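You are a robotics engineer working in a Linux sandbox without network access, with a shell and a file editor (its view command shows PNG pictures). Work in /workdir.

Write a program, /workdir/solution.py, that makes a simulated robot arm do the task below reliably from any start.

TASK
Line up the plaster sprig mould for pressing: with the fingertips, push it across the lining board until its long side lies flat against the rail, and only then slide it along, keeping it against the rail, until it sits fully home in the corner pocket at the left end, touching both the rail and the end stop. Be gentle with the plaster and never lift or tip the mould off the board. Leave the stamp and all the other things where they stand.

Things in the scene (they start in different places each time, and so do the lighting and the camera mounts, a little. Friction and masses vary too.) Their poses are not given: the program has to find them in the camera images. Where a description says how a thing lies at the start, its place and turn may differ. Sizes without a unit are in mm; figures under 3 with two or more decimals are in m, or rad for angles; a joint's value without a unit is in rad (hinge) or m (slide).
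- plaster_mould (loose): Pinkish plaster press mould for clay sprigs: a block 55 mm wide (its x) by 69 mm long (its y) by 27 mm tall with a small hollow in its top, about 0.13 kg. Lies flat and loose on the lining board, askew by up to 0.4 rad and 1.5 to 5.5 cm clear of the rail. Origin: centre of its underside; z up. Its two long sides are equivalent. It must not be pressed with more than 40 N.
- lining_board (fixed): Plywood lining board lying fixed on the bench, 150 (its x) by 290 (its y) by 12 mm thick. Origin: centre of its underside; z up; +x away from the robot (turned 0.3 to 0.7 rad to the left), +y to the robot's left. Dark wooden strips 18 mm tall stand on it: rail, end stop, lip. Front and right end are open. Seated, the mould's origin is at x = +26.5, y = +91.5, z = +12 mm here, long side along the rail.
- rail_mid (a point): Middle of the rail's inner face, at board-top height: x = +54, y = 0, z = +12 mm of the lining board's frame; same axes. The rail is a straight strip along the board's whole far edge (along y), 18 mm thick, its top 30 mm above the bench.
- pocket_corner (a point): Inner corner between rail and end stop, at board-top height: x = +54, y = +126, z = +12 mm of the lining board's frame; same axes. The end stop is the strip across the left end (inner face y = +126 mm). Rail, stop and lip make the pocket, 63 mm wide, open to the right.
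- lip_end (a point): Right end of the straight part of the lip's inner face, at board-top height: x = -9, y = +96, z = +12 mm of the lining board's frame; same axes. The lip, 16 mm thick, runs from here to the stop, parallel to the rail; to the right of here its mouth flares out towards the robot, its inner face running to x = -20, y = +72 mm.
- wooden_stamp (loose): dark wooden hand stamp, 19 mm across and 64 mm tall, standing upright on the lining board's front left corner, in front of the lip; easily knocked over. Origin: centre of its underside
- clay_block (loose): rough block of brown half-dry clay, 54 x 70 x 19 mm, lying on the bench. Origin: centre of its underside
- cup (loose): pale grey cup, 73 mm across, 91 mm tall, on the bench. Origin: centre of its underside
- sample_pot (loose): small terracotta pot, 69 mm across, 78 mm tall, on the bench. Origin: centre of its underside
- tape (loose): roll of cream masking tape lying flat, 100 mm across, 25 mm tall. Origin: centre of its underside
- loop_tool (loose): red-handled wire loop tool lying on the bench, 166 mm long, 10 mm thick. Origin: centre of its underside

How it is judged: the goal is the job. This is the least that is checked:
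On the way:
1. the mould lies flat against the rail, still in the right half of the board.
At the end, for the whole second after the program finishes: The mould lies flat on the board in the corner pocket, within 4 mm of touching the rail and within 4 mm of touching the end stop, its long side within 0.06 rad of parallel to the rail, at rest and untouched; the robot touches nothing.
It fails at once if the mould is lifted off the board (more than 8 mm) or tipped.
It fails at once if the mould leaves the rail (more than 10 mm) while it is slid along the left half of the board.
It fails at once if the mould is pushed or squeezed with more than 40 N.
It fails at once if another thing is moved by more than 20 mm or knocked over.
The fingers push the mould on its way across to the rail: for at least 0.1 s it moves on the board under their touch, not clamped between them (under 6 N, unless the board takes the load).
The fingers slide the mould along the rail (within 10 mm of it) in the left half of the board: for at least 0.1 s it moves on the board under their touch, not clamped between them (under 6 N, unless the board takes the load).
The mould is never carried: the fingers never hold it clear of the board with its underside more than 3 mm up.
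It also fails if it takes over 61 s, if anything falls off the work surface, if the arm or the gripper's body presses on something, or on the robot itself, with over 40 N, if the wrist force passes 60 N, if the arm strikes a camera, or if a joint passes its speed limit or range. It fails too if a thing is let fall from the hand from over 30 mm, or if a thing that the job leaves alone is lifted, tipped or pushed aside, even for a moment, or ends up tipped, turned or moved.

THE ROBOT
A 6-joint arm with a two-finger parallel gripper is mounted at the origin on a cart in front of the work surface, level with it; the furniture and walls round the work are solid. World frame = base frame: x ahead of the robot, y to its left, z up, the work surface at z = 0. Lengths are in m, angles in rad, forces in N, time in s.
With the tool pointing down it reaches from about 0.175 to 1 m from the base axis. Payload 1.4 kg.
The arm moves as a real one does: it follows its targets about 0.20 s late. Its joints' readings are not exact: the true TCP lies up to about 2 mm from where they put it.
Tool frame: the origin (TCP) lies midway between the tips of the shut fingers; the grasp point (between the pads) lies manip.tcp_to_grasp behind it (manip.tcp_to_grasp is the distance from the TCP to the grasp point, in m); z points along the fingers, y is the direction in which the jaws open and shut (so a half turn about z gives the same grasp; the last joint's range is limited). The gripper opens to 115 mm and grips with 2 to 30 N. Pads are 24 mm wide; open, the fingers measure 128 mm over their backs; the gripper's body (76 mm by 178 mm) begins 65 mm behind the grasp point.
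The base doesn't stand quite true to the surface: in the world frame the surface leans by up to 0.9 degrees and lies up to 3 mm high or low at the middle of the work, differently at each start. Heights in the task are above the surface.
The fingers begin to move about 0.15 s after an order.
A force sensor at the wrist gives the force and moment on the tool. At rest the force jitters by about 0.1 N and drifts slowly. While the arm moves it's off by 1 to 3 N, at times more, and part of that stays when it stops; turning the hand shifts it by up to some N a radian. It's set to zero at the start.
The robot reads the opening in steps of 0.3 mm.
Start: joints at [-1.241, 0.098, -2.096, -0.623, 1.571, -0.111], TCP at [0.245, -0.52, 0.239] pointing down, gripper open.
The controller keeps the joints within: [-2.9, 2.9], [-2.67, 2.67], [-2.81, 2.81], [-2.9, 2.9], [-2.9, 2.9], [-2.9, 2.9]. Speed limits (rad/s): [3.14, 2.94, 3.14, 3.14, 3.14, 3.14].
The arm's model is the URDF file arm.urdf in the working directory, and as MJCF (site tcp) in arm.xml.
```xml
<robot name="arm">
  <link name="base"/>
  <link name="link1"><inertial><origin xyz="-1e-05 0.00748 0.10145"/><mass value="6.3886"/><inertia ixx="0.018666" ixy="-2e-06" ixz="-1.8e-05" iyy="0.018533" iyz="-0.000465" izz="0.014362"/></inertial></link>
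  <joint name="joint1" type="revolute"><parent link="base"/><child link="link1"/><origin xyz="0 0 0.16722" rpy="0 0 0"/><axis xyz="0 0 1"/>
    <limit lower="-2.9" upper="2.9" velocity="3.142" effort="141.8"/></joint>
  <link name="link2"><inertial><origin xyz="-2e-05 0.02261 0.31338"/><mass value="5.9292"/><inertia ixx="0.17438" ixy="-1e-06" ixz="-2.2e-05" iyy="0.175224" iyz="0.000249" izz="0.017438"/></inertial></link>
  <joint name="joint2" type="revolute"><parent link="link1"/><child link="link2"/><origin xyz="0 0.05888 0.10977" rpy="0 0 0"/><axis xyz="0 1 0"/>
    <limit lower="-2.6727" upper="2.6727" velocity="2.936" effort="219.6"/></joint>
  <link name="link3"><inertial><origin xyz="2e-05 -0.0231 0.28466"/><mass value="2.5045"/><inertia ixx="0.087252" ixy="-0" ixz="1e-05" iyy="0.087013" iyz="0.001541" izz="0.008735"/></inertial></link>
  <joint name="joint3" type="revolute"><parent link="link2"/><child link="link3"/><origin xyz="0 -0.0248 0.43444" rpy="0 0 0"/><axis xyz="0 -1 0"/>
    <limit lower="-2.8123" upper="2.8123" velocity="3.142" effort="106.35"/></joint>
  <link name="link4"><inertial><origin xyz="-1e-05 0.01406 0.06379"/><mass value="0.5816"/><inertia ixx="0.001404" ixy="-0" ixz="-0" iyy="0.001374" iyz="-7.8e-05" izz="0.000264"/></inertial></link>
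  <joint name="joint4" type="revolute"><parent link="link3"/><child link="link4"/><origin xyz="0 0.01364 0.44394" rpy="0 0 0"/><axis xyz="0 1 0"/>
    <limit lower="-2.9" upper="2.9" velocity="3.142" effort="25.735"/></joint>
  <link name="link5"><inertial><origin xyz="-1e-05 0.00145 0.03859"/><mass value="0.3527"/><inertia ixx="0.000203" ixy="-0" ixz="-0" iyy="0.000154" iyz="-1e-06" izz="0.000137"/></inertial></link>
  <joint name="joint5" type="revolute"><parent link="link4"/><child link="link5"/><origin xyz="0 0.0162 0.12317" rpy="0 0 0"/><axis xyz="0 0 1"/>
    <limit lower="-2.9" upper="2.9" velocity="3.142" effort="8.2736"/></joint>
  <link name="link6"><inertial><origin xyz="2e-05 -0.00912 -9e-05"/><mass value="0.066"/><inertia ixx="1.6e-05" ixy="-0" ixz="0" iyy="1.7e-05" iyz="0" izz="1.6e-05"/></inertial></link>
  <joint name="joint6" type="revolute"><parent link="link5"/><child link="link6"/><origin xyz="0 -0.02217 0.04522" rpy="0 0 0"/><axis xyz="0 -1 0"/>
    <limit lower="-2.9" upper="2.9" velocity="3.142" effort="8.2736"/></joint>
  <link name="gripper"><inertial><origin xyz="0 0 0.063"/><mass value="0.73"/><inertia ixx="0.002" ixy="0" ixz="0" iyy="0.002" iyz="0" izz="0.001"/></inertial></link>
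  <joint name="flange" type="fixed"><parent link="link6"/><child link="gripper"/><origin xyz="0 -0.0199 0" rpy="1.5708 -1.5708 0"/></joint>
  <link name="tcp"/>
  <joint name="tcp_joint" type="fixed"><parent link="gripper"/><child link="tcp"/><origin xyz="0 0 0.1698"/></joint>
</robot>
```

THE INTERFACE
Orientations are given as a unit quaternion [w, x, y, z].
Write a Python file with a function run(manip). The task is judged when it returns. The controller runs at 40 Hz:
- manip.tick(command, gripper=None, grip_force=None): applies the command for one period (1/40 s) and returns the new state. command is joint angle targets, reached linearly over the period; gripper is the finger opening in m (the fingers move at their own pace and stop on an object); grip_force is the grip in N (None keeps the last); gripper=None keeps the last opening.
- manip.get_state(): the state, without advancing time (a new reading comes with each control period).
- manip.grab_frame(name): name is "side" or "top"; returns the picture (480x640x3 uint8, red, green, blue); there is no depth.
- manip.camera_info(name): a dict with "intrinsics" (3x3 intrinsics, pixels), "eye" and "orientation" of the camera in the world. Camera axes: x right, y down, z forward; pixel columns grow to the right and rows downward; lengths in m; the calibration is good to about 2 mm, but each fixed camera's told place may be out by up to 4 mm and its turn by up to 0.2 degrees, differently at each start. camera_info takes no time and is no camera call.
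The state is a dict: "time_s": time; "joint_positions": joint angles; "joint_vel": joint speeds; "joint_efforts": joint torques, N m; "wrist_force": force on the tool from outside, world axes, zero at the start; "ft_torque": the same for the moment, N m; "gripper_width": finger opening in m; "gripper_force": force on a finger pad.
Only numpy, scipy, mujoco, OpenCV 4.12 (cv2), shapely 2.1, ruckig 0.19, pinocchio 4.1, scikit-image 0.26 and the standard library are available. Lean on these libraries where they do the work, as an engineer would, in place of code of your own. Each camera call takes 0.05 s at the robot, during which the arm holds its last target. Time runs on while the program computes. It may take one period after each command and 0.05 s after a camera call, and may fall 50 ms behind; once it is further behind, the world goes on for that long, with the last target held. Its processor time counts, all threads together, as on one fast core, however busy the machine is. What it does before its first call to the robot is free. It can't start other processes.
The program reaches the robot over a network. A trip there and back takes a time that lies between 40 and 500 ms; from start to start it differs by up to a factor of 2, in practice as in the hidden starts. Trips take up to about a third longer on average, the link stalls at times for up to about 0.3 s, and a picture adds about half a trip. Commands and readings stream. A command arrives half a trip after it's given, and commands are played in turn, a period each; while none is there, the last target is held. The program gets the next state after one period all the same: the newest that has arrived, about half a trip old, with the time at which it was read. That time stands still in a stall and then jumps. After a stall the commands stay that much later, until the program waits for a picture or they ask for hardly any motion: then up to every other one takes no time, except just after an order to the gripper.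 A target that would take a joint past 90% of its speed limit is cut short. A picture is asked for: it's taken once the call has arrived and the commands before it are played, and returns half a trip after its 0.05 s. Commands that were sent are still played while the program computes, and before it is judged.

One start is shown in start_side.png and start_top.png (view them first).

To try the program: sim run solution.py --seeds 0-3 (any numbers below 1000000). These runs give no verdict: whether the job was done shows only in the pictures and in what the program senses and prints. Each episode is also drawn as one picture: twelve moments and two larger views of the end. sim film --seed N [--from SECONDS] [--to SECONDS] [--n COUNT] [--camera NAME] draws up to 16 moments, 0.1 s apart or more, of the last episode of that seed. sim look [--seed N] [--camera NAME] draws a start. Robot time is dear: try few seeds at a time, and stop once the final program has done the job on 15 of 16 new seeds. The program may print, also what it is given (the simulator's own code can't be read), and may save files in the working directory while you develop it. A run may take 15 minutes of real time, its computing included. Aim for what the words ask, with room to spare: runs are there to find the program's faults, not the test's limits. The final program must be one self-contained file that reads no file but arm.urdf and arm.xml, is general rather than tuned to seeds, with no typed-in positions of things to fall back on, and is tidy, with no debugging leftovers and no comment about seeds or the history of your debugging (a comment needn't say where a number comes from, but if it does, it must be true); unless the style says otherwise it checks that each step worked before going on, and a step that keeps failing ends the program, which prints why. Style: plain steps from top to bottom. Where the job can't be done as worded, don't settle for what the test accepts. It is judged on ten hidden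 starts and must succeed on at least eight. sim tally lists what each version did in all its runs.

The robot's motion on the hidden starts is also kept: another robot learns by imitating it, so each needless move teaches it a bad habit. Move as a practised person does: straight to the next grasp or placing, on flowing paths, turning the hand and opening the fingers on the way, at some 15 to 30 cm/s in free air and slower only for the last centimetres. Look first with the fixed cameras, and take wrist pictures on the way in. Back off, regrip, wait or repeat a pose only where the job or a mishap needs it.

View /workdir/start_side.png

View /workdir/start_top.png

```bash
cd /workdir; ls -la; cat arm.xml; cat arm.urdf | tail -30; sim --help; nproc
```

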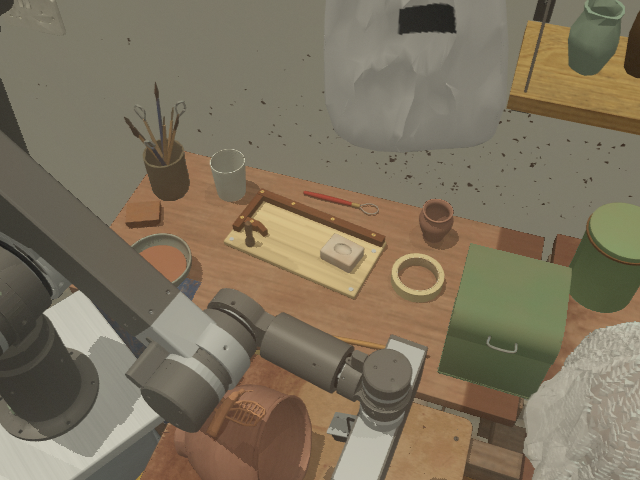

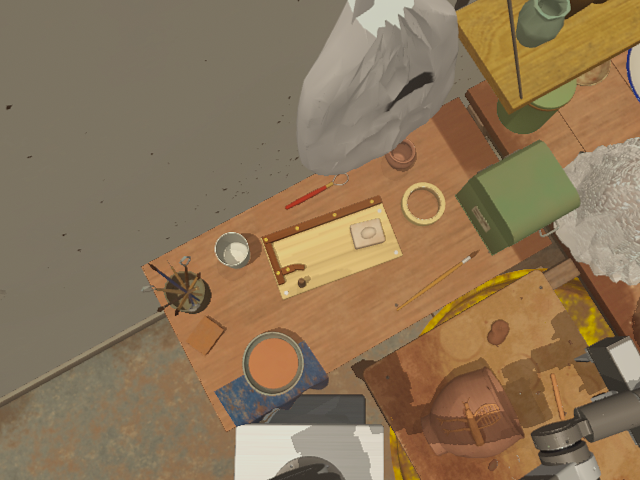

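```text
total 804
drwxr-xr-x  3 agent agent   4096 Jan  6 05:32 .
drwxr-xr-x 23 root  root    4096 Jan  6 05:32 ..
-rw-r--r--  1 agent agent   3050 Jan  1  1970 arm.urdf
-rw-r--r--  1 agent agent   2087 Jan  1  1970 arm.xml
drwxr-xr-x  2 agent agent   4096 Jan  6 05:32 pics
-rw-r--r--  1 agent agent 405516 Jan  1  1970 start_side.png
-rw-r--r--  1 agent agent 392034 Jan  1  1970 start_top.png
<mujoco model="arm">
  <compiler angle="radian" eulerseq="XYZ"/>
  <worldbody>
    <body name="link1" pos="0 0 0.16722" euler="0 0 0">
      <joint name="joint1" axis="0 0 1" range="-2.9 2.9" armature="4.1"/>
      <inertial pos="-1e-05 0.00748 0.10145" mass="6.3886" fullinertia="0.018666 0.018533 0.014362 -2e-06 -1.8e-05 -0.000465"/>
      <body name="link2" pos="0 0.05888 0.10977" euler="0 0 0">
        <joint name="joint2" axis="0 1 0" range="-2.6727 2.6727" armature="10.9"/>
        <inertial pos="-2e-05 0.02261 0.31338" mass="5.9292" fullinertia="0.17438 0.175224 0.017438 -1e-06 -2.2e-05 0.000249"/>
        <body name="link3" pos="0 -0.0248 0.43444" euler="0 0 0">
          <joint name="joint3" axis="0 -1 0" range="-2.8123 2.8123" armature="3.72"/>
          <inertial pos="2e-05 -0.0231 0.28466" mass="2.5045" fullinertia="0.087252 0.087013 0.008735 -0 1e-05 0.001541"/>
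          <body name="link4" pos="0 0.01364 0.44394" euler="0 0 0">
            <joint name="joint4" axis="0 1 0" range="-2.9 2.9" armature="0.237"/>
            <inertial pos="-1e-05 0.01406 0.06379" mass="0.5816" fullinertia="0.001404 0.001374 0.000264 -0 -0 -7.8e-05"/>
            <body name="link5" pos="0 0.0162 0.12317" euler="0 0 0">
              <joint name="joint5" axis="0 0 1" range="-2.9 2.9" armature="0.0234"/>
              <inertial pos="-1e-05 0.00145 0.03859" mass="0.3527" fullinertia="0.000203 0.000154 0.000137 -0 -0 -1e-06"/>
              <body name="link6" pos="0 -0.02217 0.04522" euler="0 0 0">
                <joint name="joint6" axis="0 -1 0" range="-2.9 2.9" armature="0.0195"/>
                <inertial pos="2e-05 -0.00912 -9e-05" mass="0.066" fullinertia="1.6e-05 1.7e-05 1.6e-05 -0 0 0"/>
                <body name="gripper" pos="0 -0.0199 0" euler="1.5708 -1.5708 0">
                  <inertial pos="0 0 0.063" mass="0.73" diaginertia="0.002 0.002 0.001"/>
                  <site name="tcp" pos="0 0 0.1698"/>
                </body>
              </body>
            </body>
          </body>
        </body>
      </body>
    </body>
  </worldbody>
</mujoco><robot name="arm">
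  <link name="base"/>
  <link name="link1"><inertial><origin xyz="-1e-05 0.00748 0.10145"/><mass value="6.3886"/><inertia ixx="0.018666" ixy="-2e-06" ixz="-1.8e-05" iyy="0.018533" iyz="-0.000465" izz="0.014362"/></inertial></link>
  <joint name="joint1" type="revolute"><parent link="base"/><child link="link1"/><origin xyz="0 0 0.16722" rpy="0 0 0"/><axis xyz="0 0 1"/>
    <limit lower="-2.9" upper="2.9" velocity="3.142" effort="141.8"/></joint>
  <link name="link2"><inertial><origin xyz="-2e-05 0.02261 0.31338"/><mass value="5.9292"/><inertia ixx="0.17438" ixy="-1e-06" ixz="-2.2e-05" iyy="0.175224" iyz="0.000249" izz="0.017438"/></inertial></link>
  <joint name="joint2" type="revolute"><parent link="link1"/><child link="link2"/><origin xyz="0 0.05888 0.10977" rpy="0 0 0"/><axis xyz="0 1 0"/>
    <limit lower="-2.6727" upper="2.6727" velocity="2.936" effort="219.6"/></joint>
  <link name="link3"><inertial><origin xyz="2e-05 -0.0231 0.28466"/><mass value="2.5045"/><inertia ixx="0.087252" ixy="-0" ixz="1e-05" iyy="0.087013" iyz="0.001541" izz="0.008735"/></inertial></link>
  <joint name="joint3" type="revolute"><parent link="link2"/><child link="link3"/><origin xyz="0 -0.0248 0.43444" rpy="0 0 0"/><axis xyz="0 -1 0"/>
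    <limit lower="-2.8123" upper="2.8123" velocity="3.142" effort="106.35"/></joint>
  <link name="link4"><inertial><origin xyz="-1e-05 0.01406 0.06379"/><mass value="0.5816"/><inertia ixx="0.001404" ixy="-0" ixz="-0" iyy="0.001374" iyz="-7.8e-05" izz="0.000264"/></inertial></link>
  <joint name="joint4" type="revolute"><parent link="link3"/><child link="link4"/><origin xyz="0 0.01364 0.44394" rpy="0 0 0"/><axis xyz="0 1 0"/>
    <limit lower="-2.9" upper="2.9" velocity="3.142" effort="25.735"/></joint>
  <link name="link5"><inertial><origin xyz="-1e-05 0.00145 0.03859"/><mass value="0.3527"/><inertia ixx="0.000203" ixy="-0" ixz="-0" iyy="0.000154" iyz="-1e-06" izz="0.000137"/></inertial></link>
  <joint name="joint5" type="revolute"><parent link="link4"/><child link="link5"/><origin xyz="0 0.0162 0.12317" rpy="0 0 0"/><axis xyz="0 0 1"/>
    <limit lower="-2.9" upper="2.9" velocity="3.142" effort="8.2736"/></joint>
  <link name="link6"><inertial><origin xyz="2e-05 -0.00912 -9e-05"/><mass value="0.066"/><inertia ixx="1.6e-05" ixy="-0" ixz="0" iyy="1.7e-05" iyz="0" izz="1.6e-05"/></inertial></link>
  <joint name="joint6" type="revolute"><parent link="link5"/><child link="link6"/><origin xyz="0 -0.02217 0.04522" rpy="0 0 0"/><axis xyz="0 -1 0"/>
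    <limit lower="-2.9" upper="2.9" velocity="3.142" effort="8.2736"/></joint>
  <link name="gripper"><inertial><origin xyz="0 0 0.063"/><mass value="0.73"/><inertia ixx="0.002" ixy="0" ixz="0" iyy="0.002" iyz="0" izz="0.001"/></inertial></link>
  <joint name="flange" type="fixed"><parent link="link6"/><child link="gripper"/><origin xyz="0 -0.0199 0" rpy="1.5708 -1.5708 0"/></joint>
  <link name="tcp"/>
  <joint name="tcp_joint" type="fixed"><parent link="gripper"/><child link="tcp"/><origin xyz="0 0 0.1698"/></joint>
</robot>usage: sim [-h] {run,look,film,tally} ...

positional arguments:
  {run,look,film,tally}

options:
  -h, --help            show this help message and exit
4
```

```bash
cd /workdir; sim run --help; sim look --help; sim film --help; sim tally; for s in 1 2 3; do sim look --seed $s; done; ls pics
```

```text
usage: sim run [-h] [--seeds SEEDS] [--film] program

positional arguments:
  program

options:
  -h, --help     show this help message and exit
  --seeds SEEDS
  --film
usage: sim look [-h] [--seed SEED] [--camera CAMERA]

options:
  -h, --help       show this help message and exit
  --seed SEED
  --camera CAMERA
usage: sim film [-h] [--seed SEED] [--from START] [--to STOP] [--n N]
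                [--camera CAMERA]

options:
  -h, --help       show this help message and exit
  --seed SEED
  --from START
  --to STOP
  --n N
  --camera CAMERA
no runs yet
picture: /workdir/pics/look_1.png
picture: /workdir/pics/look_2.png
picture: /workdir/pics/look_3.png
look_1.png
look_2.png
look_3.png
```

View /workdir/pics/look_1.png

View /workdir/pics/look_2.png

View /workdir/pics/look_3.png

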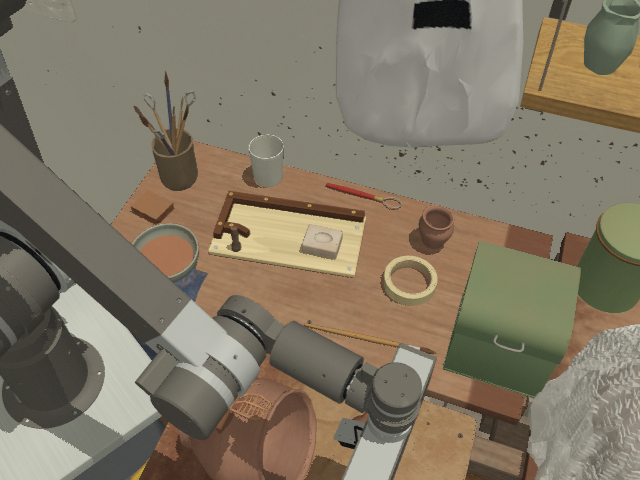

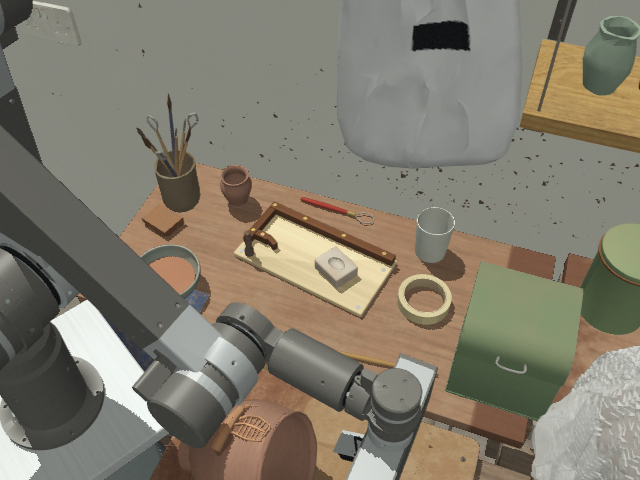

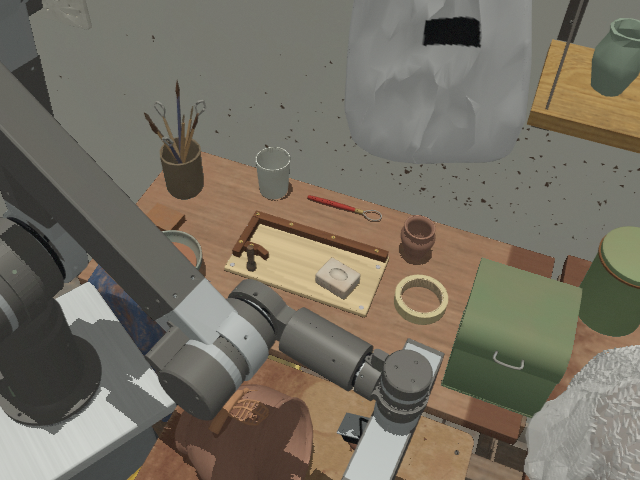

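```bash
cd /workdir; mkdir -p data; cat > cap.py <<'E'
import numpy as np, pickle, time, os
def run(manip):
    d={}
    s=manip.get_state(); print(s, manip.tcp_to_grasp, [a for a in dir(manip) if not a.startswith('_')])
    for n in ('top','side'):
        d[n]=(manip.grab_frame(n), manip.camera_info(n))
        print(n, manip.get_state()['time_s'], manip.camera_info(n))
    k=len(os.listdir('data'))
    pickle.dump(d,open(f'data/c{time.time_ns()}.pkl','wb'))
E
sim run cap.py --seeds 0-7; ls data
```

```text
seed 0: ran (1.53 s)
  peaks (forces smoothed over 0.04 s; joint_speed as a share of its limit): {'wrist_N': 0.02, 'joint_speed': 0.0}
  printed:
    {'time_s': 0.0, 'joint_positions': array([-1.24140962,  0.09791309, -2.09570295, -0.62241238,  1.57080139,
           -0.11143268]), 'joint_vel': array([ 0.00035038, -0.00029264, -0.00116006, -0.00025102, -0.00051526,
            0.00022954]), 'joint_efforts': array([-6.78251556e-02, -2.07757540e+01,  1.53424259e+01, -2.31577234e+00,
           -8.93233750e-03,  1.23758075e-02]), 'wrist_force': array([0., 0., 0.]), 'ft_torque': array([-3.69365339e-05, -5.19708832e-04,  3.14377277e-04]), 'gripper_force': 0.0, 'gripper_width': 0.115236} 0.0115 ['IKError', 'camera_info', 'get_state', 'grab_frame', 'tcp_to_grasp', 'tick']
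    top 0.0917 {'intrinsics': array([[601.45035109,   0.        , 323.25855741],
           [  0.        , 601.45035109, 238.72493877],
           [  0.        ,   0.        ,   1.        ]]), 'eye': array([ 0.3048136 , -0.01093824,  1.3372886 ]), 'orientation': array([-0.06679822,  0.70536709, -0.70291927,  0.06244811])}
    side 0.2167 {'intrinsics': array([[677.12981354,   0.        , 303.36744042],
           [  0.        , 677.12981354, 229.50489493],
           [  0.        ,   0.        ,   1.        ]]), 'eye': array([-0.01976915, -0.70107898,  1.03149964]), 'orientation': array([-0.33382481,  0.87657631, -0.32781563,  0.11274694])}
seed 1: ran (1.52 s)
  peaks (forces smoothed over 0.04 s; joint_speed as a share of its limit): {'wrist_N': 0.02, 'joint_speed': 0.0}
  printed:
    {'time_s': 0.0, 'joint_positions': array([-1.24140355,  0.09859104, -2.09572103, -0.62243043,  1.57080059,
           -0.11139246]), 'joint_vel': array([-1.38226749e-04,  3.27710634e-05, -5.55018739e-04,  2.90735592e-04,
            8.64482985e-04,  5.41983155e-04]), 'joint_efforts': array([  0.22684375, -17.53286882,  15.30333352,  -2.30623127,
             0.03575756,   0.02902483]), 'wrist_force': array([0., 0., 0.]), 'ft_torque': array([0.00602372, 0.00401558, 0.0022698 ]), 'gripper_force': 0.0, 'gripper_width': 0.115236} 0.0115 ['IKError', 'camera_info', 'get_state', 'grab_frame', 'tcp_to_grasp', 'tick']
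    top 0.0917 {'intrinsics': array([[601.45035109,   0.        , 323.25855741],
           [  0.        , 601.45035109, 238.72493877],
           [  0.        ,   0.        ,   1.        ]]), 'eye': array([ 0.32327068, -0.01012467,  1.33414155]), 'orientation': array([ 0.04900773, -0.69860968,  0.71175508, -0.05429053])}
    side 0.2083 {'intrinsics': array([[677.12981354,   0.        , 303.36744042],
           [  0.        , 677.12981354, 229.50489493],
           [  0.        ,   0.        ,   1.        ]]), 'eye': array([ 0.01067275, -0.68637238,  1.06431124]), 'orientation': array([-0.31359619,  0.88684584, -0.32258151,  0.10537098])}
seed 2: ran (1.59 s)
  peaks (forces smoothed over 0.04 s; joint_speed as a share of its limit): {'wrist_N': 0.02, 'joint_speed': 0.0}
  printed:
    {'time_s': 0.0, 'joint_positions': array([-1.24137155,  0.09792761, -2.09571456, -0.62241327,  1.57079065,
           -0.11138019]), 'joint_vel': array([-0.00015024, -0.0002643 ,  0.0008006 ,  0.0001482 ,  0.00076298,
           -0.00063073]), 'joint_efforts': array([-1.31771478e-01, -2.08162155e+01,  1.53504315e+01, -2.31714466e+00,
           -8.75854559e-03, -2.23774156e-02]), 'wrist_force': array([0., 0., 0.]), 'ft_torque': array([-9.24709499e-05,  8.75115041e-04,  6.59918522e-04]), 'gripper_force': 0.0, 'gripper_width': 0.115236} 0.0115 ['IKError', 'camera_info', 'get_state', 'grab_frame', 'tcp_to_grasp', 'tick']
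    top 0.1167 {'intrinsics': array([[601.45035109,   0.        , 323.25855741],
           [  0.        , 601.45035109, 238.72493877],
           [  0.        ,   0.        ,   1.        ]]), 'eye': array([ 0.28765185, -0.03191581,  1.35687456]), 'orientation': array([ 0.0689667 , -0.69347301,  0.71481024, -0.05818161])}
    side 0.2583 {'intrinsics': array([[677.12981354,   0.        , 303.36744042],
           [  0.        , 677.12981354, 229.50489493],
           [  0.        ,   0.        ,   1.        ]]), 'eye': array([-7.50472292e-04, -7.04429978e-01,  1.04293730e+00]), 'orientation': array([-0.34032542,  0.87874706, -0.31540508,  0.11181166])}
seed 3: ran (1.55 s)
  peaks (forces smoothed over 0.04 s; joint_speed as a share of its limit): {'wrist_N': 0.03, 'joint_speed': 0.0}
  printed:
    {'time_s': 0.0, 'joint_positions': array([-1.24138315,  0.09859167, -2.09572648, -0.62241596,  1.57083132,
           -0.11140047]), 'joint_vel': array([-5.43722724e-04,  3.68844618e-04,  9.31568693e-05,  8.64996673e-04,
            3.42012602e-04, -3.92736096e-04]), 'joint_efforts': array([-2.63880423e-01, -1.77081564e+01,  1.52427548e+01, -2.27476360e+00,
           -1.05590018e-03, -4.56155391e-03]), 'wrist_force': array([0., 0., 0.]), 'ft_torque': array([-0.00474214,  0.00074275,  0.00361505]), 'gripper_force': 0.0, 'gripper_width': 0.115236} 0.0115 ['IKError', 'camera_info', 'get_state', 'grab_frame', 'tcp_to_grasp', 'tick']
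    top 0.1 {'intrinsics': array([[601.45035109,   0.        , 323.25855741],
           [  0.        , 601.45035109, 238.72493877],
           [  0.        ,   0.        ,   1.        ]]), 'eye': array([ 0.28660731, -0.0241707 ,  1.3476072 ]), 'orientation': array([ 0.06704495, -0.69953932,  0.70886512, -0.06049749])}
    side 0.225 {'intrinsics': array([[677.12981354,   0.        , 303.36744042],
           [  0.        , 677.12981354, 229.50489493],
           [  0.        ,   0.        ,   1.        ]]), 'eye': array([-0.035884  , -0.70137621,  1.0347001 ]), 'orientation': array([-0.3323898 ,  0.88548047, -0.29815464,  0.12862801])}
seed 4: ran (1.53 s)
  peaks (forces smoothed over 0.04 s; joint_speed as a share of its limit): {'wrist_N': 0.02, 'joint_speed': 0.0}
  printed:
    {'time_s': 0.0, 'joint_positions': array([-1.24139901,  0.09792835, -2.09571896, -0.6224046 ,  1.57080507,
           -0.11140165]), 'joint_vel': array([-5.07654710e-05,  1.76962053e-04, -2.78447083e-04, -2.50381284e-04,
            9.83718176e-05, -2.09859461e-04]), 'joint_efforts': array([ 1.84686515e-01, -2.10756404e+01,  1.52630114e+01, -2.29822027e+00,
           -2.55012282e-02, -1.68450491e-02]), 'wrist_force': array([0., 0., 0.]), 'ft_torque': array([ 0.00084122, -0.00157336,  0.00736255]), 'gripper_force': 0.0, 'gripper_width': 0.115236} 0.0115 ['IKError', 'camera_info', 'get_state', 'grab_frame', 'tcp_to_grasp', 'tick']
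    top 0.1 {'intrinsics': array([[601.45035109,   0.        , 323.25855741],
           [  0.        , 601.45035109, 238.72493877],
           [  0.        ,   0.        ,   1.        ]]), 'eye': array([ 0.32022608, -0.00919965,  1.33392819]), 'orientation': array([ 0.05902168, -0.69349799,  0.71504175, -0.06551543])}
    side 0.2167 {'intrinsics': array([[677.12981354,   0.        , 303.36744042],
           [  0.        , 677.12981354, 229.50489493],
           [  0.        ,   0.        ,   1.        ]]), 'eye': array([-0.00402829, -0.68247262,  1.06734018]), 'orientation': array([-0.32081788,  0.88468811, -0.31636457,  0.11965072])}
seed 5: ran (1.55 s)
  peaks (forces smoothed over 0.04 s; joint_speed as a share of its limit): {'wrist_N': 0.02, 'joint_speed': 0.0}
  printed:
    {'time_s': 0.0, 'joint_positions': array([-1.24138615,  0.09856396, -2.09716464, -0.62244292,  1.57081255,
           -0.11142077]), 'joint_vel': array([ 2.36648098e-04,  7.86680755e-04, -9.11344273e-05, -5.20211933e-04,
            1.91206159e-04, -2.67311897e-04]), 'joint_efforts': array([-1.20407090e-01, -1.73781483e+01,  1.42046088e+01, -2.28958593e+00,
           -4.34097400e-02,  1.44293261e-02]), 'wrist_force': array([0., 0., 0.]), 'ft_torque': array([-0.00708565, -0.0024921 , -0.0006045 ]), 'gripper_force': 0.0, 'gripper_width': 0.115236} 0.0115 ['IKError', 'camera_info', 'get_state', 'grab_frame', 'tcp_to_grasp', 'tick']
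    top 0.1 {'intrinsics': array([[601.45035109,   0.        , 323.25855741],
           [  0.        , 601.45035109, 238.72493877],
           [  0.        ,   0.        ,   1.        ]]), 'eye': array([ 0.28266774, -0.02967923,  1.35761342]), 'orientation': array([ 0.07067168, -0.69704294,  0.71072834, -0.0632604 ])}
    side 0.225 {'intrinsics': array([[677.12981354,   0.        , 303.36744042],
           [  0.        , 677.12981354, 229.50489493],
           [  0.        ,   0.        ,   1.        ]]), 'eye': array([ 0.0098318 , -0.71061102,  1.03250095]), 'orientation': array([-0.33835028,  0.88430098, -0.30453305,  0.10387732])}
seed 6: ran (1.52 s)
  peaks (forces smoothed over 0.04 s; joint_speed as a share of its limit): {'wrist_N': 0.01, 'joint_speed': 0.0}
  printed:
    {'time_s': 0.0, 'joint_positions': array([-1.24141818,  0.0979062 , -2.09716148, -0.62243895,  1.57077977,
           -0.11138282]), 'joint_vel': array([-4.89578973e-04,  5.71243930e-04, -3.75816606e-04, -3.72289875e-04,
           -1.67641725e-04,  5.89232807e-05]), 'joint_efforts': array([ 1.38470267e-01, -2.09114927e+01,  1.41907726e+01, -2.27198395e+00,
            3.18087265e-02,  1.39795794e-02]), 'wrist_force': array([0., 0., 0.]), 'ft_torque': array([ 0.0008764 , -0.00474183,  0.00326967]), 'gripper_force': 0.0, 'gripper_width': 0.115236} 0.0115 ['IKError', 'camera_info', 'get_state', 'grab_frame', 'tcp_to_grasp', 'tick']
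    top 0.0917 {'intrinsics': array([[601.45035109,   0.        , 323.25855741],
           [  0.        , 601.45035109, 238.72493877],
           [  0.        ,   0.        ,   1.        ]]), 'eye': array([ 0.30549827, -0.03494767,  1.36280972]), 'orientation': array([-0.06002324,  0.71259272, -0.69680605,  0.05540906])}
    side 0.2083 {'intrinsics': array([[677.12981354,   0.        , 303.36744042],
           [  0.        , 677.12981354, 229.50489493],
           [  0.        ,   0.        ,   1.        ]]), 'eye': array([-0.00502717, -0.70214828,  1.06344092]), 'orientation': array([-0.33016585,  0.88572272, -0.30695236,  0.11075211])}
seed 7: ran (1.55 s)
  peaks (forces smoothed over 0.04 s; joint_speed as a share of its limit): {'wrist_N': 0.02, 'joint_speed': 0.0}
  printed:
    {'time_s': 0.0, 'joint_positions': array([-1.24140082,  0.09792815, -2.09572661, -0.62244354,  1.57081217,
           -0.11141564]), 'joint_vel': array([-8.82022143e-05,  9.60995985e-05,  7.19115420e-04,  2.27990156e-05,
            8.02975674e-04, -5.40499617e-04]), 'joint_efforts': array([ -0.22224375, -20.80049263,  15.32504068,  -2.24670836,
            -0.03575109,  -0.04325749]), 'wrist_force': array([0., 0., 0.]), 'ft_torque': array([ 0.00558789, -0.0019477 , -0.00515932]), 'gripper_force': 0.0, 'gripper_width': 0.115236} 0.0115 ['IKError', 'camera_info', 'get_state', 'grab_frame', 'tcp_to_grasp', 'tick']
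    top 0.1 {'intrinsics': array([[601.45035109,   0.        , 323.25855741],
           [  0.        , 601.45035109, 238.72493877],
           [  0.        ,   0.        ,   1.        ]]), 'eye': array([ 0.29920606, -0.01741004,  1.32764328]), 'orientation': array([ 0.05571206, -0.69900666,  0.70991676, -0.06560519])}
    side 0.225 {'intrinsics': array([[677.12981354,   0.        , 303.36744042],
           [  0.        , 677.12981354, 229.50489493],
           [  0.        ,   0.        ,   1.        ]]), 'eye': array([-0.02493364, -0.72502345,  1.01635157]), 'orientation': array([-0.34255552,  0.88286663, -0.29698189,  0.12249077])}
8 run
c1799213612981802064.pkl
c1799213613185731919.pkl
c1799213613222042125.pkl
c1799213614071385273.pkl
c1799213617424354931.pkl
c1799213617432185027.pkl
c1799213617560655959.pkl
c1799213618314247478.pkl
```

```bash
cd /workdir; rmdir data/run 2>/dev/null; ls -la data; cat > viz.py <<'E'
import numpy as np, pickle, glob, cv2
from scipy.spatial.transform import Rotation as Rot
fs=sorted(glob.glob('data/c*.pkl'))
def proj(info,P):
    R=Rot.from_quat(info['orientation'],scalar_first=True).as_matrix()
    c=(P-info['eye'])@R; u=c@info['intrinsics'].T
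    return u[...,:2]/u[...,2:]
if __name__=='__main__':
  for cam in('top','side'):
    ims=[]
    for f in fs[:8]:
        img,info=pickle.load(open(f,'rb'))[cam]
        c=proj(info,np.array([.52,-.03,.012])).astype(int)
        crop=img[c[1]-70:c[1]+70,c[0]-100:c[0]+100]
        ims.append(cv2.resize(crop,None,fx=3.5,fy=3.5,interpolation=cv2.INTER_CUBIC))
    cv2.imwrite(f'pics/{cam}.png',np.vstack([np.hstack(ims[i:i+2]) for i in range(0,8,2)])[...,::-1])
E
python3 viz.py
```

View /workdir/pics/top.png

View /workdir/pics/side.png

```text
total 14440
drwxr-xr-x 2 agent agent    4096 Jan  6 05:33 .
drwxr-xr-x 4 agent agent    4096 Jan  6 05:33 ..
-rw-r--r-- 1 agent agent 1843958 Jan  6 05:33 c1799213612981802064.pkl
-rw-r--r-- 1 agent agent 1843958 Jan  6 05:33 c1799213613185731919.pkl
-rw-r--r-- 1 agent agent 1843958 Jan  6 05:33 c1799213613222042125.pkl
-rw-r--r-- 1 agent agent 1843958 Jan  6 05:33 c1799213614071385273.pkl
-rw-r--r-- 1 agent agent 1843958 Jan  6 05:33 c1799213617424354931.pkl
-rw-r--r-- 1 agent agent 1843958 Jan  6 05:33 c1799213617432185027.pkl
-rw-r--r-- 1 agent agent 1843958 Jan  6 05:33 c1799213617560655959.pkl
-rw-r--r-- 1 agent agent 1843958 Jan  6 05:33 c1799213618314247478.pkl
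```

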